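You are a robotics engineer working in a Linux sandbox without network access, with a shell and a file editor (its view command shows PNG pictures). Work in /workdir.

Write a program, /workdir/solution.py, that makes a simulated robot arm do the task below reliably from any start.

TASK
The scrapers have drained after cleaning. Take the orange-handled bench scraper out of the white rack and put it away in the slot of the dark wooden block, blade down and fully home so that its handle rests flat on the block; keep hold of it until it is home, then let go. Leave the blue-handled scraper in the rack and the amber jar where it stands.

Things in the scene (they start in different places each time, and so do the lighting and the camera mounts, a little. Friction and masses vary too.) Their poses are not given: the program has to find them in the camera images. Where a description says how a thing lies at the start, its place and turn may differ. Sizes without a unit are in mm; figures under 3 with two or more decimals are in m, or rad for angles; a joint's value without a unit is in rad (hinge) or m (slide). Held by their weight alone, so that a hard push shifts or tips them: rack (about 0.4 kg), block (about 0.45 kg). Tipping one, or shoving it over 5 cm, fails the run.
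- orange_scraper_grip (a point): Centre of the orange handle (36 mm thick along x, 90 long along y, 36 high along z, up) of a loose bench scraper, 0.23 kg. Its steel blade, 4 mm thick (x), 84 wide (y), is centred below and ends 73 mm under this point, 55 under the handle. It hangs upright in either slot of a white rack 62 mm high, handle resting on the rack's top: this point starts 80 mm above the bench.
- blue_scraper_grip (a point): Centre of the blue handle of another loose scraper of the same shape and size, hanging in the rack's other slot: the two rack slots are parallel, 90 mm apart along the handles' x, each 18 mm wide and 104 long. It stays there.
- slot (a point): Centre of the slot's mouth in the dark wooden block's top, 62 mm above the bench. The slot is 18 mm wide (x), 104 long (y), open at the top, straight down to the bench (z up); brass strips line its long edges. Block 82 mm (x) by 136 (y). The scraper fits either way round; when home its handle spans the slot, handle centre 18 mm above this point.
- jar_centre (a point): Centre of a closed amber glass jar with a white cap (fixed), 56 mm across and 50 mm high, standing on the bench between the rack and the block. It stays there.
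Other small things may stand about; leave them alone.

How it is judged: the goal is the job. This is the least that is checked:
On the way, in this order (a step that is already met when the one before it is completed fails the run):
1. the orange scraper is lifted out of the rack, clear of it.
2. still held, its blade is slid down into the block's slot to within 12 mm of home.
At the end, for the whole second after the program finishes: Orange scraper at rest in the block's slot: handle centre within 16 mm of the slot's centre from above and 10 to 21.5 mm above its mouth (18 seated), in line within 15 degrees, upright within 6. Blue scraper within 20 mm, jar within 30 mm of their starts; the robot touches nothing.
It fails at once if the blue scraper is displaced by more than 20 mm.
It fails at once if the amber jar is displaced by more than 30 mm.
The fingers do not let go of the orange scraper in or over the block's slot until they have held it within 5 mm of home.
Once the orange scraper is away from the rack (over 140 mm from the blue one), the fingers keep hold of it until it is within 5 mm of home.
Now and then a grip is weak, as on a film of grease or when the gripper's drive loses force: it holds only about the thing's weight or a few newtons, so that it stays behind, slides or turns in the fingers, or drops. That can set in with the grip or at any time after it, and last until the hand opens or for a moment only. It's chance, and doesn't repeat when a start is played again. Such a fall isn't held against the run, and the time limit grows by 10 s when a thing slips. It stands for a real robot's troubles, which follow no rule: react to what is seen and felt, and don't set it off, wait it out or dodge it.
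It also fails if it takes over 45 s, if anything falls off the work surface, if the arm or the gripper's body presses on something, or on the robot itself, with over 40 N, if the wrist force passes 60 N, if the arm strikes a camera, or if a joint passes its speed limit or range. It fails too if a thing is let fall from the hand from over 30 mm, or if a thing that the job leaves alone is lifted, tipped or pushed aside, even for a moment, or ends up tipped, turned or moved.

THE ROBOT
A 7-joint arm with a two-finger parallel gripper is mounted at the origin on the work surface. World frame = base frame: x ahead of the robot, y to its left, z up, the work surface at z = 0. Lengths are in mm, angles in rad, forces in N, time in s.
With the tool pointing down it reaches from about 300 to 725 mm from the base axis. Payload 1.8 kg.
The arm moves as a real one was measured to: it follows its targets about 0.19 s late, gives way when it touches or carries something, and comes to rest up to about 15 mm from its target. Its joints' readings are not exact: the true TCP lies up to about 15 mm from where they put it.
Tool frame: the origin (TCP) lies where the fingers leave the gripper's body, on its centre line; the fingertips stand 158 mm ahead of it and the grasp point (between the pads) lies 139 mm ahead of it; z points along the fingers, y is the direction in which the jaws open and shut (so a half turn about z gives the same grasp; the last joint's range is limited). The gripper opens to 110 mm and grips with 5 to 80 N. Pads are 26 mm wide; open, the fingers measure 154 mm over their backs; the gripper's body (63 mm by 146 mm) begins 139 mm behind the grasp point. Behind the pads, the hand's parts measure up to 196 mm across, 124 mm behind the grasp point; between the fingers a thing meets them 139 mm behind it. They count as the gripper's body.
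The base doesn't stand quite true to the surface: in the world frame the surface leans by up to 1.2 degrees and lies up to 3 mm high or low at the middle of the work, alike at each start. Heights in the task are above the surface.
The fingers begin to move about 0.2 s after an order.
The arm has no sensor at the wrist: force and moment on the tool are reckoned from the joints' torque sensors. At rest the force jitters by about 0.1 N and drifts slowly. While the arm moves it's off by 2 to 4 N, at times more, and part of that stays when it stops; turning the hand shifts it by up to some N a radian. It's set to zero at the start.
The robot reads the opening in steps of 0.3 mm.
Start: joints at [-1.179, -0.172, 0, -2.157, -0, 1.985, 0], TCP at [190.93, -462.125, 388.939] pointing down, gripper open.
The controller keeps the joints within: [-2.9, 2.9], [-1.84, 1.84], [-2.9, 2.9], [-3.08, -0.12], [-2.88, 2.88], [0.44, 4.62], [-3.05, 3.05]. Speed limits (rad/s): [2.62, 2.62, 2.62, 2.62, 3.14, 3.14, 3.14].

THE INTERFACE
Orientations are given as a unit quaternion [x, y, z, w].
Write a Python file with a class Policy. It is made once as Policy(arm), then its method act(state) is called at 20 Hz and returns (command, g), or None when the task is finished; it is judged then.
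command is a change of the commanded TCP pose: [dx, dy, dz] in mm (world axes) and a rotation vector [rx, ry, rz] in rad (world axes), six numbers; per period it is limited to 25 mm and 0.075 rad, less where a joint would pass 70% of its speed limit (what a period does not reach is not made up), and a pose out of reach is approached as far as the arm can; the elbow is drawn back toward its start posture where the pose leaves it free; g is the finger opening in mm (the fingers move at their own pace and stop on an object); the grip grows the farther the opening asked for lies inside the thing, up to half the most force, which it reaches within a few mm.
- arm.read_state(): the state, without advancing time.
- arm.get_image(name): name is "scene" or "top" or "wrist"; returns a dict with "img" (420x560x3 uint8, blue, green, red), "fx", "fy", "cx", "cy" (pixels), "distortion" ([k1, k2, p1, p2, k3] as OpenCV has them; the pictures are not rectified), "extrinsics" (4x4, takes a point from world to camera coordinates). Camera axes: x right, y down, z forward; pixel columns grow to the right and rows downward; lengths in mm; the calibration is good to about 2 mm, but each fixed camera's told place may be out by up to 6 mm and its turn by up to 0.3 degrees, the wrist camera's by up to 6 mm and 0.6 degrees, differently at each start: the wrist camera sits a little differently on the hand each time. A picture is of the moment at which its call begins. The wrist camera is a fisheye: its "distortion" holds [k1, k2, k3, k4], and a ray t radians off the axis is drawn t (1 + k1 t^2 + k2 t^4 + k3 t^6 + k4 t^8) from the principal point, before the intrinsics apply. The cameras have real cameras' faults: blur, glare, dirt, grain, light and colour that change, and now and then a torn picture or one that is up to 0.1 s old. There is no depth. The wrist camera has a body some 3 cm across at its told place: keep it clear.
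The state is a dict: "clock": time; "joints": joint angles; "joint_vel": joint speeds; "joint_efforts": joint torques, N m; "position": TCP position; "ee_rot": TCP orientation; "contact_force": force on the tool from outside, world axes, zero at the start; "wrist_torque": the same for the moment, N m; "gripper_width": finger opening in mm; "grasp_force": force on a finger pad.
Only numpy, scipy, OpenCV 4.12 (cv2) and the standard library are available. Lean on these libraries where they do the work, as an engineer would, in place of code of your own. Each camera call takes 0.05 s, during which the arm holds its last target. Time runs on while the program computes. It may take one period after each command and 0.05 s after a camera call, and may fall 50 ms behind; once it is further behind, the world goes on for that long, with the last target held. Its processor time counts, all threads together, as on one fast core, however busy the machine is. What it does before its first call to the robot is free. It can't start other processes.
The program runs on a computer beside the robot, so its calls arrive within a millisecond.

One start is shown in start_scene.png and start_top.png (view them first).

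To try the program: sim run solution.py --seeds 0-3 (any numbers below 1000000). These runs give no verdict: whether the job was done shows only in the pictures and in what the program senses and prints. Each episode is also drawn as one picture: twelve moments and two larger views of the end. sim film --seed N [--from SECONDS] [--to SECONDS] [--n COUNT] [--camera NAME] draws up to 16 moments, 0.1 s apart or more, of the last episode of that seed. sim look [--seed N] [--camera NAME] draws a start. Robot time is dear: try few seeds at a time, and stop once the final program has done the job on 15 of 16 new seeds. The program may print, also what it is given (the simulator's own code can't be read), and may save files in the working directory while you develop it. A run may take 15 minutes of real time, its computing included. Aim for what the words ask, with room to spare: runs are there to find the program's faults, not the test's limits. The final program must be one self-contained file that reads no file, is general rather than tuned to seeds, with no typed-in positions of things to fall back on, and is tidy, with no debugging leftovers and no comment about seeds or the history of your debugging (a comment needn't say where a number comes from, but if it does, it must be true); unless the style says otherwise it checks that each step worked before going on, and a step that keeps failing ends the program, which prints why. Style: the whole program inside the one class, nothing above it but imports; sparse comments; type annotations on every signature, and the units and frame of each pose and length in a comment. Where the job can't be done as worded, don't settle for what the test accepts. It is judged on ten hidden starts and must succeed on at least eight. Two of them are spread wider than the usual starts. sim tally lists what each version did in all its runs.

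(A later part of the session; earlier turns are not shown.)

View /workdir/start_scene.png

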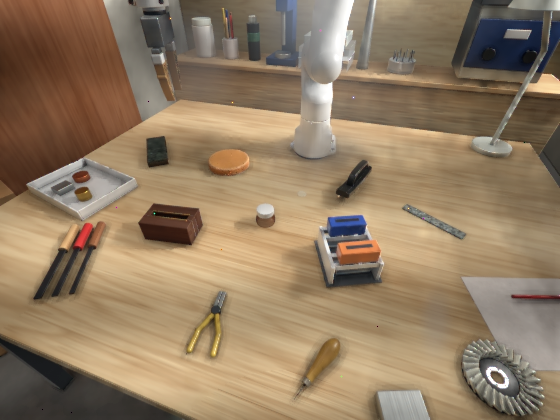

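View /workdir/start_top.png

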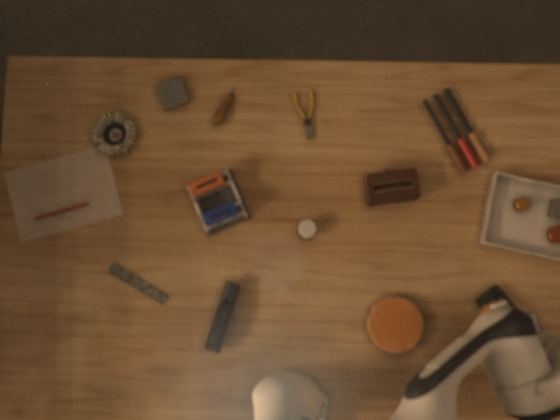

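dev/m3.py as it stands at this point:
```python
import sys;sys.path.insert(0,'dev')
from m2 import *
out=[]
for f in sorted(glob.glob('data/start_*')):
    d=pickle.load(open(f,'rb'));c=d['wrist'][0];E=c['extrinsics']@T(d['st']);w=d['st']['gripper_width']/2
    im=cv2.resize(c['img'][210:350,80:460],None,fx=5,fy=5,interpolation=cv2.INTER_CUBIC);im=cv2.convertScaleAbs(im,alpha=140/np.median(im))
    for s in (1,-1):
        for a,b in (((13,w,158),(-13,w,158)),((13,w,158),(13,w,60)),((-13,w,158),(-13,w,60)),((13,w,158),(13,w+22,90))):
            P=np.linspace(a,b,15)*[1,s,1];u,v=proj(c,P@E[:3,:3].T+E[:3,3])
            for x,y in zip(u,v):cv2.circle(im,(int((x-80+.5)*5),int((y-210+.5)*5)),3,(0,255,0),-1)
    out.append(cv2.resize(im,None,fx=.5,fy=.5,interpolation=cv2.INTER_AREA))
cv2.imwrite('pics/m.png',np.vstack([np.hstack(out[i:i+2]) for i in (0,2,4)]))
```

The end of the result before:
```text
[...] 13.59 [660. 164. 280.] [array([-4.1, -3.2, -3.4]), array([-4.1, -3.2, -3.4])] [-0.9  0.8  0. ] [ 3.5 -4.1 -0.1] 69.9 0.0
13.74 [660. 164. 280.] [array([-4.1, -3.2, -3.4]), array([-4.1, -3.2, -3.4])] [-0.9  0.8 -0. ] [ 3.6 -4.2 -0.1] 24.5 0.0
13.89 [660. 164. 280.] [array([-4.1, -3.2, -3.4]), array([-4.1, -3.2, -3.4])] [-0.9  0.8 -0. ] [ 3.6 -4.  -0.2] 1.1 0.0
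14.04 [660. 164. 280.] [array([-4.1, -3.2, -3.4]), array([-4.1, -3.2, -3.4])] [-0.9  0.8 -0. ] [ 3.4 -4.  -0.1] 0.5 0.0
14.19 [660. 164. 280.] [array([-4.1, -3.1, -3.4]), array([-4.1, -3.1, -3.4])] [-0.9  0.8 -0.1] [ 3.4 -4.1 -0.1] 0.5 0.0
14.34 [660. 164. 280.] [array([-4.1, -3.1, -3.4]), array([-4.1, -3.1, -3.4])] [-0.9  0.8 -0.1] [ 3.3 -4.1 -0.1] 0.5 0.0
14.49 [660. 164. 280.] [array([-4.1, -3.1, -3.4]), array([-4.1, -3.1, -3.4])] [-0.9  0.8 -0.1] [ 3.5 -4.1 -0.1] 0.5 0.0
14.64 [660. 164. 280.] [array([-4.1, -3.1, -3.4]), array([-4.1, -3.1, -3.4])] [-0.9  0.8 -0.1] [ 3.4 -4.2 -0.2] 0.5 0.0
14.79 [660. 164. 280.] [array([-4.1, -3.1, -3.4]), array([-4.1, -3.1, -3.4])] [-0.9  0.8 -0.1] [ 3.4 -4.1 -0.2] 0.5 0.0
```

```bash
cd /workdir; cat > solution.py <<'E'
import itertools
from collections import deque
from typing import Any, Callable, Generator, NamedTuple, Optional

import cv2
import numpy as np
from scipy.spatial.transform import Rotation


class Policy:
    """Moves the orange scraper from the rack into the slot of the wooden block.

    Lengths are in mm, angles in rad, forces in N, times in s. A pose is a 4x4 matrix in the
    world frame unless said otherwise. The scraper's frame sits at the handle's centre and the
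    slot's at the centre of its mouth; both have x along the length, y across it and z up.
    """

    Script = Generator[np.ndarray, None, Any]

    class Failure(Exception):
        """A step kept failing."""

    class Dropped(Exception):
        """The scraper has left the fingers."""

    class View(NamedTuple):
        colour: np.ndarray  # blue, green, red as multiples of the bench's colour
        camera: dict
        from_world: np.ndarray  # world frame to camera frame
        tool: np.ndarray

    PERIOD = 0.05
    LAG_PERIODS = 4

    # Half sizes and centres, mm, in the scraper's or the slot's frame.
    HANDLE = np.array([45.0, 18.0, 18.0])
    BLADE = np.array([42.0, 2.0, 27.5])
    BLADE_CENTRE = np.array([0.0, 0.0, -45.5])
    INLAY = np.array([31.0, 5.0])
    BLOCK = np.array([68.0, 41.0, 31.0])
    BRASS = np.array([54.0, 1.7])
    BRASS_OFFSET = 10.6
    RACK_PITCH = 90.0
    TOP_HEIGHT = 62.0  # rack and block, mm above the bench

    # mm in the tool frame.
    TIP_Z = 158.0
    HOLD_Z = 145.5  # where the handle's centre is held
    PAD_HALF = 13.0
    FULL_OPEN = 110.0
    RACK_OPEN = 64.0

    CLEAR = 80.0  # mm above its seat at which the scraper is carried

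    # Weights of blue, green and red that show each thing's edges best.
    ORANGE = np.array([0.0, -1.0, 1.0])
    BRIGHT = np.array([0.0, 0.6, 0.4])
    PALE = np.array([0.7, 0.3, 0.0])

    def __init__(self, arm: Any) -> None:
        self.arm = arm
        self.state: dict = {}
        self.opening = self.FULL_OPEN
        self.reference = np.eye(4)  # where the tool is meant to be
        self.history: deque = deque(maxlen=self.LAG_PERIODS)
        self.camera_fix = np.eye(4)  # told wrist camera frame to calibrated one
        self.held: Optional[np.ndarray] = None  # scraper's pose in the tool frame
        self.held_width = 0.0
        self.script = self._job()

    def act(self, state: dict) -> Optional[tuple[np.ndarray, float]]:
        self.state = state
        try:
            return next(self.script), self.opening
        except StopIteration:
            print("Done: the scraper is home in the block.")
        except self.Failure as failure:
            print(f"Giving up: {failure}.")
        return None

    # ---- The job ----

    def _job(self) -> Script:
        self.reference = self._tool()
        self.history.extend([self.reference] * self.LAG_PERIODS)
        scraper, slot = self._survey()
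        views = [self._look("wrist")]
        slot = self._facing(slot)
        yield from self._move(self._shifted(self._grasp(slot), 90.0), 450.0)
        yield from self._wait(0.3)
        self._calibrate(views + [self._look("wrist")])
        slot = self._measure(self._fit_block, slot, "block")

        for _ in range(4):
            try:
                scraper = yield from self._pick(scraper)
                if self.held is None:
                    continue
                slot = yield from self._carry(slot)
                slot = yield from self._insert(slot)
            except self.Dropped:
                raise self.Failure("dropped")
            yield from self._release(self.RACK_OPEN)
            yield from self._move(self._shifted(self.reference, 60.0), 150.0)
            yield from self._wait(0.3)
            scraper = self._measure(self._fit_standing, self._shifted(slot, self.HANDLE[2]), "scraper")
            return
        raise self.Failure("the scraper keeps slipping")

    def _pick(self, scraper: np.ndarray) -> Script:
        """Grips the standing scraper and draws it out of its slot; returns where it stood."""
        scraper = self._facing(scraper)
        self.opening = self.FULL_OPEN
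        yield from self._move(self._shifted(self._grasp(scraper), 70.0), 400.0)
        yield from self._wait(0.3)
        scraper = self._measure(self._fit_standing, scraper, "scraper")
        self.opening = self.RACK_OPEN
        yield from self._move(self._shifted(self._grasp(scraper), 40.0), 120.0)
        yield from self._settle(2.0, 0.6)
        scraper = self._measure(self._fit_standing, scraper, "scraper")
        yield from self._move(self._grasp(scraper), 80.0)
        yield from self._settle(1.2, 1.0)
        yield from self._grip(scraper, 2 * self.HANDLE[1])
        yield from self._move(self._shifted(self.reference, self.CLEAR), 100.0)
        yield from self._wait(0.2)
        self._track()
        return scraper

    def _grip(self, scraper: np.ndarray, width: float) -> Script:
        self.opening = width + 4.0
        yield from self._wait(0.15)
        self.opening = 0.0
        yield from self._wait(0.6)
        self.held = np.linalg.inv(self._tool()) @ scraper
        self.held_width = self.state["gripper_width"]
        self._track()

    def _release(self, opening: float) -> Script:
        self.held = None
        self.opening = opening
        yield from self._wait(0.5)

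    def _carry(self, slot: np.ndarray) -> Script:
        slot = self._facing(slot)
        yield from self._move(self._placing(slot, self.CLEAR), 300.0)
        return slot

    def _insert(self, slot: np.ndarray) -> Script:
        for _ in range(3):
            yield from self._settle(2.0, 0.6)
            self._track()
            slot = self._measure(self._fit_block, slot, "block")
            yield from self._move(self._placing(slot, 64.0), 60.0)
            yield from self._settle(1.2, 1.0)
            yield from self._lower(slot)
            self._track()
            gap = self._height(slot)
            if gap < 4.0:
                return slot
            yield from self._move(self._placing(slot, self.CLEAR), 100.0)
        raise self.Failure("the blade does not go down the slot")

    def _lower(self, slot: np.ndarray) -> Script:
        """Slides the held scraper down until it meets something."""
        rest = self.state["contact_force"].copy()
        while self.state["contact_force"][2] - rest[2] < 8.0:
            target = (self.reference @ self.held)[2, 3] - slot[2, 3] - self.HANDLE[2]
            if target < -20.0:
                break
            speed = 50.0 if target > 4.0 else 20.0
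            yield self._step(self._shifted(self.reference, -speed * self.PERIOD), vertical=False)
        yield from self._wait(0.2)

    def _height(self, slot: np.ndarray) -> float:
        """mm by which the held scraper is above home."""
        return (self._tool() @ self.held)[2, 3] - slot[2, 3] - self.HANDLE[2]

    # ---- Poses ----

    @staticmethod
    def _pose(position: Any, rotvec: Any = (0.0, 0.0, 0.0)) -> np.ndarray:
        pose = np.eye(4)
        pose[:3, :3] = cv2.Rodrigues(np.array(rotvec, float))[0]
        pose[:3, 3] = position
        return pose

    @staticmethod
    def _apply(pose: np.ndarray, points: np.ndarray) -> np.ndarray:
        return points @ pose[:3, :3].T + pose[:3, 3]

    @staticmethod
    def _turn(start: np.ndarray, end: np.ndarray) -> np.ndarray:
        """Rotation vector, world axes, from one pose to another."""
        return Rotation.from_matrix(end[:3, :3] @ start[:3, :3].T).as_rotvec()

    def _shifted(self, pose: np.ndarray, up: float) -> np.ndarray:
        return self._pose((0.0, 0.0, up)) @ pose

    def _tool(self) -> np.ndarray:
        return self._pose(self.state["position"], Rotation.from_quat(self.state["ee_rot"]).as_rotvec())

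    def _grasp(self, scraper: np.ndarray) -> np.ndarray:
        return scraper @ self._pose((0.0, 0.0, self.HOLD_Z), (np.pi, 0.0, 0.0))

    def _placing(self, slot: np.ndarray, height: float) -> np.ndarray:
        """Tool pose that puts the held scraper `height` mm above home."""
        return self._shifted(slot, self.HANDLE[2] + height) @ np.linalg.inv(self.held)

    def _last_joint(self, pose: np.ndarray) -> float:
        """The last joint's angle with the tool pointing down over the pose, along its x axis."""
        angle = np.arctan2(pose[1, 3], pose[0, 3]) - np.arctan2(pose[1, 0], pose[0, 0])
        return (angle + np.pi) % (2 * np.pi) - np.pi

    def _facing(self, pose: np.ndarray) -> np.ndarray:
        """The pose or its half turn, whichever the last joint reaches more easily."""
        options = [pose, pose @ self._pose((0.0, 0.0, 0.0), (0.0, 0.0, np.pi))]
        options = [option for option in options if abs(self._last_joint(option)) < 2.7]
        return min(options, key=lambda option: abs(self._last_joint(option) - self.state["joints"][6]))

    # ---- Motion ----

    def _error(self, target: np.ndarray) -> tuple[np.ndarray, np.ndarray]:
        """How far the fingertips and the tool's orientation fall short of a tool pose, world axes."""
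        tool = self._tool()
        return (target - tool)[:3] @ (0.0, 0.0, self.TIP_Z, 1.0), self._turn(tool, target)

    def _step(self, reference: np.ndarray, gain: float = 0.15, vertical: bool = True) -> np.ndarray:
        """One command: the reference's change, plus integral action against sag and friction."""
        if self.held is not None and self.state["gripper_width"] < self.held_width - 8.0:
            raise self.Dropped
        offset, turn = self._error(self.history[0])
        offset[2] *= vertical
        offset -= np.cross(turn, reference[:3, 2] * self.TIP_Z)
        command = np.r_[reference[:3, 3] - self.reference[:3, 3] + gain * offset,
                        self._turn(self.reference, reference) + gain * turn]
        self.reference = reference
        self.history.append(reference)
        return command

    def _move(self, goal: np.ndarray, speed: float) -> Script:
        """Smooth straight move of the fingertips; `speed` is the peak, mm/s."""
        to_tip = self._pose((0.0, 0.0, self.TIP_Z))
        start, end = self.reference @ to_tip, goal @ to_tip
        travel, turn = end[:3, 3] - start[:3, 3], self._turn(start, end)
        duration = 1.5 * max(np.linalg.norm(travel) / speed, np.linalg.norm(turn) / 1.2, 0.2)
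        for phase in np.linspace(0.0, 1.0, int(duration / self.PERIOD) + 2)[1:]:
            share = phase * phase * (3.0 - 2.0 * phase)
            pose = self._pose(start[:3, 3] + share * travel, share * turn)
            pose[:3, :3] = pose[:3, :3] @ start[:3, :3]
            yield self._step(pose @ np.linalg.inv(to_tip), 0.1 if speed <= 120.0 else 0.0)

    def _settle(self, tolerance: float, timeout: float) -> Script:
        for count in range(int(timeout / self.PERIOD)):
            offset, turn = self._error(self.reference)
            if count >= self.LAG_PERIODS and np.linalg.norm(offset) < tolerance and np.linalg.norm(turn) < 0.015:
                return
            yield self._step(self.reference)

    def _wait(self, duration: float) -> Script:
        for _ in range(round(duration / self.PERIOD)):
            yield self._step(self.reference, 0.0)

    # ---- Cameras ----

    def _look(self, name: str) -> View:
        self.state = self.arm.read_state()
        camera = self.arm.get_image(name)
        bench = np.median(camera["img"][40:280:6, 100:460:6].reshape(-1, 3), axis=0)
        colour = camera["img"].astype(np.float32) / np.float32(np.maximum(bench, 8.0))
        fix = self.camera_fix if name == "wrist" else np.eye(4)
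        return self.View(colour, camera, fix @ camera["extrinsics"], self._tool())

    def _project(self, view: View, pose: np.ndarray, points: np.ndarray) -> np.ndarray:
        """Pixels of points given in the frame `pose`."""
        camera, k = view.camera, view.camera["distortion"]
        rays = self._apply(view.from_world @ pose, points)
        radius = np.maximum(np.hypot(rays[..., 0], rays[..., 1]), 1e-9)
        if len(k) == 4:
            angle = np.arctan2(radius, rays[..., 2])
            drawn = angle * np.polyval([*k[::-1], 1.0], angle ** 2)
        else:
            slope = radius / rays[..., 2]
            drawn = slope * np.polyval([k[4], k[1], k[0], 1.0], slope ** 2)
        return rays[..., :2] * (drawn / radius)[..., None] * (camera["fx"], camera["fy"]) + (camera["cx"], camera["cy"])

    @staticmethod
    def _sample(image: np.ndarray, pixels: np.ndarray) -> np.ndarray:
        return cv2.remap(image, pixels.astype(np.float32), None, cv2.INTER_LINEAR, borderMode=cv2.BORDER_REPLICATE)

    def _survey(self) -> tuple[np.ndarray, np.ndarray]:
        """Rough poses of the orange scraper and the slot, from the top camera."""
        views = [self._look("top") for _ in range(3)]
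        view = views[0]._replace(colour=np.median([view.colour for view in views], axis=0))

        def handles(maps: np.ndarray, contrast: Callable) -> np.ndarray:
            orange = contrast(np.clip(maps[..., 1], -0.1, 0.45), self.HANDLE)
            blue = contrast(np.clip(maps[..., 2], 0.0, 1.0), self.HANDLE)
            pitch = round(self.RACK_PITCH / self.CELL)
            return orange + np.minimum(2 * orange, np.maximum(np.roll(blue, pitch, 0), np.roll(blue, -pitch, 0)))

        def block(maps: np.ndarray, contrast: Callable) -> np.ndarray:
            return contrast(np.clip(np.minimum(-2.0 * maps[..., 0], 6.0 * maps[..., 1] + 0.3), 0.0, 1.0), self.BLOCK + 2.0)

        scraper, scraper_score = self._scan(view, self.TOP_HEIGHT + 2 * self.HANDLE[2], handles)
        slot, slot_score = self._scan(view, self.TOP_HEIGHT, block)
        if scraper_score < 0.15 or slot_score < 0.15:
            raise self.Failure("the top camera does not show both the scrapers and the block")
        return self._shifted(scraper, -self.HANDLE[2]), slot

    CELL = 4.0

    def _scan(self, view: View, height: float, score: Callable) -> tuple[np.ndarray, float]:
        """Level pose within reach, at `height`, where `score` of the colour maps is highest."""
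        axis = np.arange(-640.0, 640.0, self.CELL)
        centre = self._pose((400.0, 0.0, height))
        grid = np.dstack([*np.meshgrid(axis, axis), np.zeros((len(axis), len(axis)))])
        plan = np.log(self._sample(cv2.GaussianBlur(view.colour, (0, 0), 0.8), self._project(view, centre, grid)) + 0.06)
        plan -= np.median(plan[::4, ::4].reshape(-1, 3), axis=0)
        reach = np.hypot(grid[..., 0] + centre[0, 3], grid[..., 1])
        maps = np.dstack([plan.mean(axis=2), plan[..., 2] - plan[..., 1], plan[..., 0] - plan[..., 1],
                          (reach > 280.0) & (reach < 800.0)]).astype(np.float32)

        def contrast(image: np.ndarray, half: np.ndarray) -> np.ndarray:
            inner = (half[:2] / self.CELL).astype(int) * 2 + 1
            inside, around = (cv2.boxFilter(image, -1, size.tolist(), normalize=False) for size in (inner, inner + 6))
            return inside / inner.prod() - (around - inside) / ((inner + 6).prod() - inner.prod())

        best = (np.eye(4), -np.inf)
        for degrees in range(0, 180, 6):
            warp = cv2.getRotationMatrix2D((len(axis) / 2, len(axis) / 2), degrees, 1.0)
            turned = cv2.warpAffine(maps, warp, maps.shape[:2])
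            _, value, _, (column, row) = cv2.minMaxLoc(score(turned, contrast) * turned[..., 3])
            if value > best[1]:
                yaw = self._pose((0.0, 0.0, 0.0), (0.0, 0.0, np.radians(degrees)))
                best = (centre @ yaw @ self._pose((axis[column], axis[row], 0.0)), value)
        return best

    # ---- Edge models: rows of point, direction along the edge, direction toward the brighter side ----

    @staticmethod
    def _edge(start: Any, end: Any, toward: Any, spacing: float = 4.0) -> np.ndarray:
        along = np.subtract(end, start)
        length = np.linalg.norm(along)
        count = max(round(length / spacing), 2)
        points = np.linspace(start + 2.0 * along / length, end - 2.0 * along / length, count)
        return np.hstack([points, np.tile([*along / length, *toward], (count, 1))])

    @staticmethod
    def _corners(half: np.ndarray) -> np.ndarray:
        return half * list(itertools.product((-1.0, 1.0), repeat=3))

    def _outline(self, half: np.ndarray, centre: np.ndarray, eye: np.ndarray, sign: float) -> list[np.ndarray]:
        """Silhouette of a box seen from `eye`; `sign` is 1 if it is brighter than its background."""
        edges = []
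        for axis, first, second in ((0, 1, 2), (1, 2, 0), (2, 0, 1)):
            for sides in itertools.product((-1.0, 1.0), repeat=2):
                outward = np.zeros(3)
                outward[[first, second]] = sides
                if np.count_nonzero(outward * (eye - centre) > half) == 1:
                    middle, reach = centre + outward * half, np.eye(3)[axis] * half
                    edges.append(self._edge(middle - reach, middle + reach, -sign * outward))
        return edges

    def _patch(self, half: np.ndarray, centre: Any, sign: float) -> list[np.ndarray]:
        """Border of a level rectangle."""
        edges = []
        for outward in np.array([(1.0, 0.0, 0.0), (-1.0, 0.0, 0.0), (0.0, 1.0, 0.0), (0.0, -1.0, 0.0)]):
            middle, reach = centre + outward * (*half, 0.0), np.abs(outward[[1, 0, 2]]) * (*half, 0.0)
            edges.append(self._edge(middle - reach, middle + reach, -sign * outward))
        return edges

    def _eye(self, view: View, pose: np.ndarray) -> np.ndarray:
        return np.linalg.inv(view.from_world @ pose)[:3, 3]

    def _handle_edges(self, view: View, scraper: np.ndarray) -> np.ndarray:
        eye = self._eye(view, scraper)
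        edges = self._outline(self.HANDLE - 0.3, np.zeros(3), eye, 1.0)
        if eye[2] > 0.4 * np.linalg.norm(eye):
            edges += self._patch(self.INLAY, (0.0, 0.0, self.HANDLE[2]), -1.0)
        return self._visible(view, scraper, np.vstack(edges), False)

    def _block_edges(self, view: View, slot: np.ndarray) -> np.ndarray:
        edges = self._outline(self.BLOCK, self.BLOCK * (0.0, 0.0, -1.0), self._eye(view, slot), -1.0)
        for side in (-1.0, 1.0):
            edges += self._patch(self.BRASS, (0.0, side * self.BRASS_OFFSET, 0.0), 1.0)
        return self._visible(view, slot, np.vstack(edges), self.held is not None)

    def _visible(self, view: View, pose: np.ndarray, edges: np.ndarray, behind_scraper: bool) -> np.ndarray:
        """The edge points that the hand, and if asked the held scraper, leave in sight."""
        half = self.state["gripper_width"] / 2
        solids = [np.array([(x, side * y, z) for x in (-self.PAD_HALF, self.PAD_HALF)
                            for y, z in ((half, self.TIP_Z), (half, 40.0), (half + 40.0, 40.0))]) for side in (-1, 1)]
        solids.append(np.array([(x, y, 0.0) for x in (-30.0, 36.0) for y in (-73.0, 73.0)]))
        if behind_scraper:
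            solids += [self._apply(self.held, self._corners(self.HANDLE)),
                       self._apply(self.held, self._corners(self.BLADE) + self.BLADE_CENTRE)]
        hidden = np.zeros(view.colour.shape[:2], np.uint8)
        for solid in solids:
            cv2.fillConvexPoly(hidden, cv2.convexHull(self._project(view, view.tool, solid).astype(np.int32)), 1)
        hidden = cv2.dilate(hidden, np.ones((7, 7), np.uint8))
        return edges[self._sample(hidden, self._project(view, pose, edges[None, :, :3]))[0] == 0]

    # ---- Model fitting ----

    def _linearise(self, view: View, pose: np.ndarray, edges: np.ndarray) -> tuple[np.ndarray, np.ndarray, np.ndarray]:
        """Pixels, their edge normals, and their derivatives by a shift and turn in the pose's own frame."""
        points = edges[:, :3]
        pixels = self._project(view, pose, points)
        by_shift = np.stack([self._project(view, pose, points + axis) - pixels for axis in np.eye(3)], axis=2)
        along, toward = (np.einsum("nij,nj->ni", by_shift, edges[:, i:i + 3]) for i in (3, 6))
        normals = along[:, ::-1] * (1.0, -1.0) / (np.linalg.norm(along, axis=1, keepdims=True) + 1e-9)
        normals *= np.sign(np.sum(normals * toward, axis=1, keepdims=True))
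        return pixels, normals, np.concatenate([by_shift, np.cross(points[:, None], by_shift)], axis=2)

    def _fit(self, view: View, model: Callable, weights: np.ndarray, pose: np.ndarray,
             search: tuple, spread: tuple) -> tuple[np.ndarray, float]:
        """Fits an edge model near `pose`; returns the pose and the share of edge points that match.

        `search` is the range of the grid search and `spread` the expected error, both for
        x, y, z (mm) and turns about x, y, z (rad) in the pose's own frame.
        """
        image = cv2.transform(view.colour, weights[None])
        edges = model(view, pose)
        if len(edges) < 20:
            return pose, 0.0
        pixels, normals, jacobian = self._linearise(view, pose, edges)
        steps = 3.0 / (np.abs(np.einsum("ni,nij->nj", normals, jacobian)).max(axis=0) + 1e-6)
        grid = np.array(list(itertools.product(*(np.arange(-round(reach / step), round(reach / step) + 1) * step
                                                 for reach, step in zip(search, steps)))), np.float32)
        smooth = cv2.GaussianBlur(image, (0, 0), 1.5)
        slopes = cv2.merge([cv2.Sobel(smooth, -1, 1, 0), cv2.Sobel(smooth, -1, 0, 1)])
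        scores = np.zeros(len(grid))
        for pixel, normal, rate in zip(pixels[::2], normals[::2], jacobian[::2].astype(np.float32)):
            places = (grid @ rate.T + pixel.astype(np.float32))[None, :32000]
            scores[:32000] += np.clip(self._sample(slopes, places)[0] @ normal, -0.1, 0.4)
        total = grid[scores.argmax()].astype(float)

        image = cv2.GaussianBlur(image, (0, 0), 0.7)
        offsets = np.arange(-5.0, 5.1, 0.25)
        fitted = pose @ self._pose(total[:3], total[3:])
        edges = model(view, fitted)
        if len(edges) < 20:
            return pose, 0.0
        for scale in (3.0, 2.0, 1.5, 1.0, 1.0, 0.8):
            pixels, normals, jacobian = self._linearise(view, fitted, edges)
            profile = self._sample(image, pixels[:, None] + normals[:, None] * offsets[:, None])
            rise = profile[:, 8:] - profile[:, :-8]
            peak = np.argmax(rise * np.exp(-0.5 * (offsets[4:-4] / (2.0 * scale)) ** 2), axis=1)
            residual, strength = offsets[4:-4][peak], rise[np.arange(len(peak)), peak]
            weight = np.clip(strength / 0.15, 0.0, 1.0) / (1.0 + (residual / scale) ** 2)
            rows = np.einsum("ni,nij->nj", normals, jacobian)
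            prior = 1.0 / np.square(spread)
            total += np.linalg.solve((rows.T * weight) @ rows + np.diag(prior), rows.T @ (weight * residual) - prior * total)
            fitted = pose @ self._pose(total[:3], total[3:])
        return fitted, float(np.mean((np.abs(residual) < 1.3) & (strength > 0.04)))

    def _fit_block(self, view: View, slot: np.ndarray) -> tuple[np.ndarray, float]:
        if self.held is None:
            return self._fit(view, self._block_edges, self.BRIGHT, slot, (30, 30, 10, 0, 0, 0.12), (30, 30, 15, 1e-4, 1e-4, 0.2))
        return self._fit(view, self._block_edges, self.BRIGHT, slot, (12, 12, 0, 0, 0, 0.06), (10, 10, 1, 1e-4, 1e-4, 0.1))

    def _fit_standing(self, view: View, scraper: np.ndarray) -> tuple[np.ndarray, float]:
        return self._fit(view, self._handle_edges, self.ORANGE, scraper, (30, 30, 10, 0, 0, 0.14), (30, 30, 15, 1e-4, 1e-4, 0.2))

    def _measure(self, fit: Callable, guess: np.ndarray, what: str) -> np.ndarray:
        """Pose on which two wrist pictures agree."""
        found = []
        for _ in range(6):
            pose, match = fit(self._look("wrist"), guess)
            if match > 0.5:
                for other in found:
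                    if np.linalg.norm((pose - other)[:3, 3]) < 3.0:
                        return pose
                found.append(pose)
                guess = pose
        raise self.Failure(f"the wrist camera cannot make out the {what}")

    def _track(self) -> None:
        """Updates the held scraper's pose in the tool frame."""
        view = self._look("wrist")
        pose, match = self._fit(view, self._handle_edges, self.ORANGE, view.tool @ self.held,
                                (9, 3, 12, 0, 0.2, 0), (10, 3, 10, 0.005, 0.03, 0.02))
        if match > 0.5:
            self.held = np.linalg.inv(view.tool) @ pose

    def _calibrate(self, views: list[View]) -> None:
        """Corrects the wrist camera's told place so that the open fingers appear where they are."""
        half, pad = self.state["gripper_width"] / 2, self.PAD_HALF
        edges = []
        for side in (-1.0, 1.0):
            front, rear = np.array([pad, side * half, self.TIP_Z]), np.array([-pad, side * half, self.TIP_Z])
            edges += [self._edge(front, rear, (0.0, -side, 0.0), 1.5),
                      self._edge(rear, rear - (0.0, 0.0, 50.0), (-1.0, 0.0, 0.0), 3.0),
                      self._edge(front + (0.0, side * 1.0, 0.0), front + (0.0, side * 17.0, -45.0), (1.0, 0.0, 0.0), 3.0)]
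        view = views[-1]._replace(colour=np.mean([view.colour for view in views], axis=0))
        seen, match = self._fit(view, lambda *_: np.vstack(edges), self.PALE, view.tool,
                                (9, 9, 6, 0, 0, 0), (4, 4, 4, 1e-4, 1e-4, 0.005))
        if match > 0.5:
            self.camera_fix = view.from_world @ seen @ np.linalg.inv(view.from_world @ view.tool)
E
cat > dev/wrap.py <<'E'

import pickle as _pk, time as _tm
_Base=Policy
class Policy(_Base):
    def __init__(s,arm):
        super().__init__(arm); s.L=[]; s.F=[]; s.V=[]; np.set_printoptions(precision=1,suppress=True,linewidth=200)
    def act(s,st):
        try: r=super().act(st)
        except Exception:
            import traceback; print(traceback.format_exc()); r=None
        s.L.append((st,s.reference.copy(),s.opening,None if s.held is None else s.held.copy()))
        if r is None:
            n='data/r_%d.pkl'%(_tm.time()*1000); print(n)
            _pk.dump((s.L,s.F,s.V),open(n,'wb'))
        return r
    def _look(s,n):
        v=super()._look(n); s.V.append((n,s.state,v.camera,v.from_world)); return v
    def _fit(s,view,model,w,pose,search,spread):
        p,m=super()._fit(view,model,w,pose,search,spread)
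        e=model(view,p); px=s._project(view,p,e[:,:3])
        nm=model.__name__[:7]+('H' if s.held is not None else '')
        s.F.append((s.state['clock'],nm,len(s.V)-1,px,m,pose,p,s.held,search,spread))
        d=np.linalg.inv(pose)@p; t=np.linalg.inv(view.tool)@p
        if VERB: print('%.1f %s m=%.2f n=%d'%(s.state['clock'],nm,m,len(e)),'d',d[:3,3],np.degrees(Rotation.from_matrix(d[:3,:3]).as_rotvec()),'w',p[:3,3],'t',t[:3,3],'g %.1f %.0f'%(s.state['gripper_width'],s.state['grasp_force']))
        return p,m
    def _scan(s,*a):
        r=super()._scan(*a)
        if VERB: print('scan',r[0][:3,3],round(np.degrees(np.arctan2(r[0][1,0],r[0][0,0]))),round(r[1],2))
        return r
E
cat > dev/go.sh <<'E'
#!/bin/bash
# go.sh seeds verb [extra file]
cd /workdir; (cat solution.py; echo "VERB=${2:-1}"; cat dev/wrap.py; [ -n "$3" ] && cat $3) > dev/run.py; sim run dev/run.py --seeds $1
E
chmod +x dev/go.sh
cat > dev/off.py <<'E'
import sys,glob,pickle,time,numpy as np,cv2
sys.path.insert(0,'.')
from solution import *
cv2.setNumThreads(1)
np.set_printoptions(precision=1,suppress=True,linewidth=200)
class Arm:
    def read_state(s):return s.st
    def get_image(s,n):return s.c
a=Arm()
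for f in sorted(glob.glob('data/start_*')):
    d=pickle.load(open(f,'rb'));p=Policy(a);a.st=d['st'];a.c=d['top'][0]
    t=time.time();r=p._survey();print([ (x[:3,3],round(np.degrees(np.arctan2(x[1,0],x[0,0])))) for x in r],round(time.time()-t,2))
    a.c=d['wrist'][0];of=p._fit
    def ff(v,*k):
        r=of(v,*k);print('  cal',(np.linalg.inv(v.tool)@r[0])[:3,3],round(r[1],2));return r
    p._fit=ff;p._calibrate([p._look('wrist')])
for f in sorted(glob.glob('data/p1_*')):
    log,pics=pickle.load(open(f,'rb'));p=Policy(a)
    for i in (1,2,3,4):
        _,a.st,a.c,_=pics[i];v=p._look('wrist');g=v.tool@p._pose((0,0,v.tool[2,3]-(62 if i<3 else 80)),(np.pi,0,0))
        g=p._pose(g[:3,3],(0,0,np.arctan2(g[1,0],g[0,0])));t=time.time()
        r=(p._fit_block if i<3 else p._fit_standing)(v,g);print(i,r[0][:3,3],round(np.degrees(np.arctan2(r[0][1,0],r[0][0,0])),1),round(r[1],2),round(time.time()-t,3))
E
python3 dev/off.py
```

```text
[(array([531. , 207.2,  80. ]), 114), (array([ 531. , -325.4,   62. ]), 66)] 0.56
  cal [-2.1 -4.3 -1. ] 1.0
[(array([617.8,  95.7,  80. ]), 66), (array([ 616.2, -318.6,   62. ]), 120)] 0.47
  cal [-3.6  0.8  0.1] 0.98
[(array([616.,  80.,  80.]), 90), (array([ 626.3, -313.3,   62. ]), 72)] 0.46
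  cal [ 0.6 -0.4 -3.2] 1.0
[(array([653.2, 158.6,  80. ]), 60), (array([ 528.1, -218.8,   62. ]), 114)] 0.47
  cal [-2.7  1.3 -3.2] 0.97
[(array([518.4, 191.6,  80. ]), 78), (array([ 645.6, -449.4,   62. ]), 30)] 0.45
  cal [4.8 1.2 2.6] 1.0
[(array([638.2, 239.9,  80. ]), 66), (array([ 588.6, -126.7,   62. ]), 120)] 0.46
  cal [ 1.8 -0.3  3.8] 1.0
1 [ 533.2 -232.8   61.3] -65.3 1.0 0.045
2 [ 532.5 -231.9   62.1] -65.3 1.0 0.032
3 [664.2 159.   76.6] -117.0 1.0 0.023
4 [662.4 160.   80.2] -116.7 1.0 0.016
1 [ 619.7 -345.1   57.4] -58.8 1.0 0.03
2 [ 619.6 -343.7   57.9] -58.7 1.0 0.034
3 [624.6  95.6  72.6] -115.6 1.0 0.023
4 [624.   96.5  77.6] -115.4 1.0 0.017
1 [ 545.  -350.9   61.6] -115.5 1.0 0.029
2 [ 545.1 -349.6   61. ] -115.5 1.0 0.028
3 [553.9 200.2  78.1] -64.9 1.0 0.023
4 [552.6 200.8  78.7] -64.8 1.0 0.027
```

```bash
cd /workdir; python3 - <<'E'
s=open('solution.py').read()
s=s.replace('''        plan -= np.median(plan[::4, ::4].reshape(-1, 3), axis=0)
        reach = np.hypot(grid[..., 0] + centre[0, 3], grid[..., 1])
        maps = np.dstack([plan.mean(axis=2), plan[..., 2] - plan[..., 1], plan[..., 0] - plan[..., 1],
                          (reach > 280.0) & (reach < 800.0)]).astype(np.float32)
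''','''        ahead = grid[..., 0] + centre[0, 3]
        reach = (ahead > 150.0) & (np.abs(np.hypot(ahead, grid[..., 1]) - 550.0) < 250.0)
        plan -= np.median(plan[reach], axis=0)
        maps = np.dstack([plan.mean(axis=2), plan[..., 2] - plan[..., 1], plan[..., 0] - plan[..., 1], reach]).astype(np.float32)
''')
s=s.replace('''            return contrast(np.clip(np.minimum(-2.0 * maps[..., 0], 6.0 * maps[..., 1] + 0.3), 0.0, 1.0), self.BLOCK + 2.0)
''','''            dark = contrast(np.clip(-2.0 * maps[..., 0], 0.0, 1.0), self.BLOCK + 2.0)
            red = contrast(np.clip(8.0 * maps[..., 1], -1.0, 1.0), self.BLOCK + 2.0)
            brass = contrast(np.clip(-4.0 * maps[..., 2], -1.0, 1.0), self.BRASS + (0.0, self.BRASS_OFFSET))
            return np.minimum(dark, red + 0.3) + np.clip(brass, -0.3, 0.3)
''')
s=s.replace('''        grid = np.array(list(itertools.product(*(np.arange(-round(reach / step), round(reach / step) + 1) * step
                                                 for reach, step in zip(search, steps)))), np.float32)
''','''        axes = [np.arange(-round(reach / step), round(reach / step) + 1) * step for reach, step in zip(search, steps)]
        grid = np.stack(np.meshgrid(*axes, indexing="ij"), axis=-1).reshape(len(axes[0]), -1, 6).astype(np.float32)
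''')
s=s.replace('''        scores = np.zeros(len(grid))
''','''        scores = np.zeros(grid.shape[:2])
''').replace('''            places = (grid @ rate.T + pixel.astype(np.float32))[None, :32000]
            scores[:32000] += np.clip(self._sample(slopes, places)[0] @ normal, -0.1, 0.4)
        total = grid[scores.argmax()].astype(float)''','''            scores += np.clip(self._sample(slopes, grid @ rate.T + pixel) @ normal, -0.1, 0.4)
        total = grid.reshape(-1, 6)[scores.argmax()].astype(float)''')
open('solution.py','w').write(s)
E
cat > dev/sc.py <<'E'
import sys,glob,pickle,time,numpy as np,cv2
sys.path.insert(0,'.')
from solution import *
np.set_printoptions(precision=0,suppress=True,linewidth=200)
class Arm:
    def read_state(s):return s.st
    def get_image(s,n):return s.c
a=Arm()
items=[(d['st'],d['top'][0]) for d in (pickle.load(open(f,'rb')) for f in sorted(glob.glob('data/start_*')))]
items+=[pickle.load(open(f,'rb'))[2][0][1:3] for f in sorted(glob.glob('data/r_*'))]
for a.st,a.c in items:
    p=Policy(a);o=p._scan;out=[]
    def sc(v,h,f,*k):
        r=o(v,h,f,*k);c=v.colour.copy();px=p._project(v,r[0],np.zeros((1,3)))[0]
        cv2.circle(c,tuple(int(x) for x in px),30,(1,1,1),-1);r2=o(v._replace(colour=c),h,f,*k)
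        out.append('%s %4d %.2f  2nd %s %.2f |'%(r[0][:2,3],np.degrees(np.arctan2(r[0][1,0],r[0][0,0])),r[1],r2[0][:2,3],r2[1]));return r
    p._scan=sc;p._survey();print(*out)
E
python3 dev/sc.py; dev/go.sh 3-4
```

```text
[531. 207.]  114 0.64  2nd [ 655. -434.] 0.24 | [ 536. -324.]   59 0.78  2nd [ 377. -577.] 0.71 |
[618.  96.]   66 0.75  2nd [ 663. -443.] 0.25 | [ 614. -315.]  119 0.87  2nd [ 670. -430.] 0.76 |
[616.  80.]   90 0.66  2nd [ 660. -450.] 0.29 | [ 631. -311.]   72 0.82  2nd [ 663. -443.] 0.75 |
[653. 159.]   59 0.59  2nd [ 662. -442.] 0.28 | [ 532. -217.]  114 0.79  2nd [ 671. -430.] 0.71 |
[518. 192.]   78 0.69  2nd [ 656. -443.] 0.28 | [ 603. -239.]   78 0.64  2nd [ 651. -436.] 0.59 |
[638. 240.]   66 0.72  2nd [ 654. -443.] 0.27 | [ 589. -127.]  119 0.85  2nd [ 663. -434.] 0.72 |
seed 3: ran (18.37 s, 0.23 s of it while the program computed)
  peaks (forces smoothed over 0.04 s; joint_speed as a share of its limit): {'wrist_N': 6.02, 'joint_speed': 0.45}
  printed:
    scan [616.  80.  98.] 90 0.66
    scan [ 631.3 -310.7   62. ] 72 0.82
    2.3 <lambda m=1.00 n=100 d [ 0.7 -0.5 -3.4] [ 0.  -0.  -0.2] w [ 628.3 -306.1  295.6] t [ 0.7 -0.5 -3.4] g 109.9 0
    2.4 _block_ m=1.00 n=215 d [ 9.4  3.5 -2.3] [ 0.  -0.   2.5] w [ 631.8 -320.7   59.7] t [ 14.7  -5.9 232.7] g 109.9 0
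    2.4 _block_ m=1.00 n=204 d [-0.1 -0.   0.6] [ 0. -0.  0.] w [ 631.8 -320.5   60.3] t [ 12.6  -5.7 232.8] g 109.9 0
    4.3 _handle m=1.00 n=101 d [-5.3 13.5 -7.6] [0. 0. 3.] w [629.5  85.3  72.4] t [ -3.4 -15.  218.9] g 109.9 0
    4.3 _handle m=1.00 n=98 d [-0.1  0.1 -0.2] [ 0.  0. -0.] w [629.6  85.4  72.2] t [ -5.4 -14.8 218.9] g 109.9 0
    5.5 _handle m=1.00 n=87 d [-0.6 -1.8  6.1] [0.  0.  0.1] w [627.8  85.9  78.2] t [ -1.4   0.1 173.8] g 63.9 0
    5.5 _handle m=1.00 n=87 d [ 0.1 -0.1  1. ] [0.  0.  0.2] w [627.6  85.8  79.2] t [ -1.2   1.4 173.8] g 63.9 0
    8.0 _handleH m=1.00 n=63 d [-0.4  1.3 -1.7] [ 0.1  2.3 -0.1] w [628.9  86.3  77.5] t [ -0.4   0.3 148.6] g 34.3 40
    9.4 _handleH m=1.00 n=65 d [ 0.7  0.2 -3.7] [ 0.   0.2 -0.3] w [626.   85.2 158.2] t [  0.1   0.1 152.4] g 35.1 16
    12.1 _handleH m=1.00 n=65 d [ 0.6  0.3 -3.3] [ 0.  -1.2  0.1] w [ 633.8 -319.4  155.1] t [  0.6  -0.1 155.7] g 33.7 40
    12.1 _block_H m=1.00 n=64 d [0.5 0.2 0.2] [ 0.  -0.   0.3] w [ 631.9 -321.1   60.5] t [ -1.    2.1 249.3] g 33.7 40
    12.2 _block_H m=1.00 n=63 d [-0.1 -0.1 -0.1] [-0.   0.  -0.2] w [ 631.8 -321.    60.4] t [ -0.9   2.7 248.6] g 33.7 40
    15.5 _handleH m=1.00 n=65 d [-0.7  0.  -1.9] [ 0.   0.1 -0. ] w [ 632.9 -321.2   68.9] t [ -0.2  -0.1 157.6] g 33.7 40
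    17.0 _handle m=1.00 n=101 d [ 1.   1.3 -6.6] [ 0.  0. -0.] w [ 632.8 -322.3   71.8] t [ -0.8   7.5 204.1] g 63.9 0
    17.0 _handle m=1.00 n=101 d [-0.3 -0.  -2.6] [0.  0.  0.6] w [ 632.8 -322.    69.2] t [ -1.1   7.1 206.5] g 63.9 0
    Done: the scraper is home in the block.
    data/r_1799218978602.pkl
seed 4: ran (19.05 s, 0.3 s of it while the program computed)
  peaks (forces smoothed over 0.04 s; joint_speed as a share of its limit): {'wrist_N': 5.48, 'joint_speed': 0.53}
  printed:
    scan [638.2 239.9  98. ] 66 0.72
    scan [ 588.6 -126.7   62. ] 120 0.82
    2.6 <lambda m=1.00 n=100 d [ 2.  -0.2  3. ] [ 0.  -0.  -0.3] w [ 584.9 -124.2  291.1] t [ 2.  -0.2  3. ] g 109.9 0
    2.6 _block_ m=0.93 n=215 d [15.7  6.1 -1.6] [ 0.  -0.   1.8] w [ 601.7 -137.3   60.4] t [ 22.8  -6.5 233.6] g 109.9 0
    2.7 _block_ m=0.93 n=204 d [-0.2  0.  -0.1] [ 0. -0. -0.] w [ 601.7 -137.1   60.3] t [ 21.2  -7.1 233.9] g 109.9 0
    4.5 _handle m=1.00 n=92 d [ -7.3  16.6 -12.1] [ 0.   0.  -1.5] w [656.3 239.8  67.9] t [ -5.  -24.1 224.4] g 109.9 0
    4.5 _handle m=1.00 n=89 d [-0.1 -0.4  1.3] [ 0.   0.  -0.2] w [656.  240.1  69.2] t [ -6.5 -21.8 223. ] g 109.9 0
    5.7 _handle m=1.00 n=89 d [ 2.4 -2.7 10.5] [ 0.  -0.   0.4] w [652.5 239.1  79.7] t [  5.8   6.3 171.7] g 63.9 0
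    5.8 _handle m=1.00 n=90 d [ 0.  -0.   1.6] [ 0.   0.  -0.4] w [652.5 239.1  81.3] t [  6.8   6.5 170.8] g 63.9 0
    8.1 _handleH m=1.00 n=61 d [-0.7  1.  -3.7] [0.1 1.5 0.2] w [653.7 239.3  77.6] t [  0.7  -0.1 149.3] g 34.3 40
    9.6 _handleH m=1.00 n=61 d [0.1 0.1 0.5] [ 0.1  0.1 -0. ] w [651.4 237.9 162.7] t [  0.9  -0.1 148.8] g 34.3 40
    12.1 _handleH m=1.00 n=61 d [ 0.5  0.1 -1.9] [ 0.  -1.9  0.1] w [ 602.7 -137.2  156.3] t [  1.4  -0.2 150.7] g 34.3 40
    12.1 _block_H m=1.00 n=60 d [ 0.2 -0.2  0.4] [ 0.  -0.   0.2] w [ 601.6 -137.3   60.6] t [ -0.7   1.  245.5] g 34.3 40
    12.2 _block_H m=0.98 n=60 d [ 0.3 -0.1  0.1] [ 0. -0. -0.] w [ 601.7 -137.7   60.8] t [  0.1   1.6 244.8] g 34.3 40
    16.1 _handleH m=1.00 n=61 d [-0.2  0.   0.5] [ 0.  -0.2 -0.4] w [ 602.8 -137.    71.7] t [  1.2  -0.2 150.2] g 34.0 40
    17.6 _handle m=1.00 n=91 d [ 1.   1.3 -6.7] [ 0.  -0.  -0.8] w [ 603.2 -137.8   72.1] t [ -2.6   6.8 200.9] g 63.9 0
    17.6 _handle m=1.00 n=91 d [ 0.5 -0.2  3. ] [ 0.  -0.   0.4] w [ 603.3 -138.3   75.1] t [ -2.    6.7 197.8] g 63.9 0
    17.7 _handle m=1.00 n=91 d [ 0.2  0.2 -0.5] [ 0. -0. -0.] w [ 603.5 -138.4   74.6] t [ -1.7   6.4 198.3] g 63.9 0
    Done: the scraper is home in the block.
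    data/r_1799218976099.pkl
seed 3 drawn, picture: /workdir/pics/film_11_3.png
seed 4 drawn, picture: /workdir/pics/film_11_4.png
2 run
```

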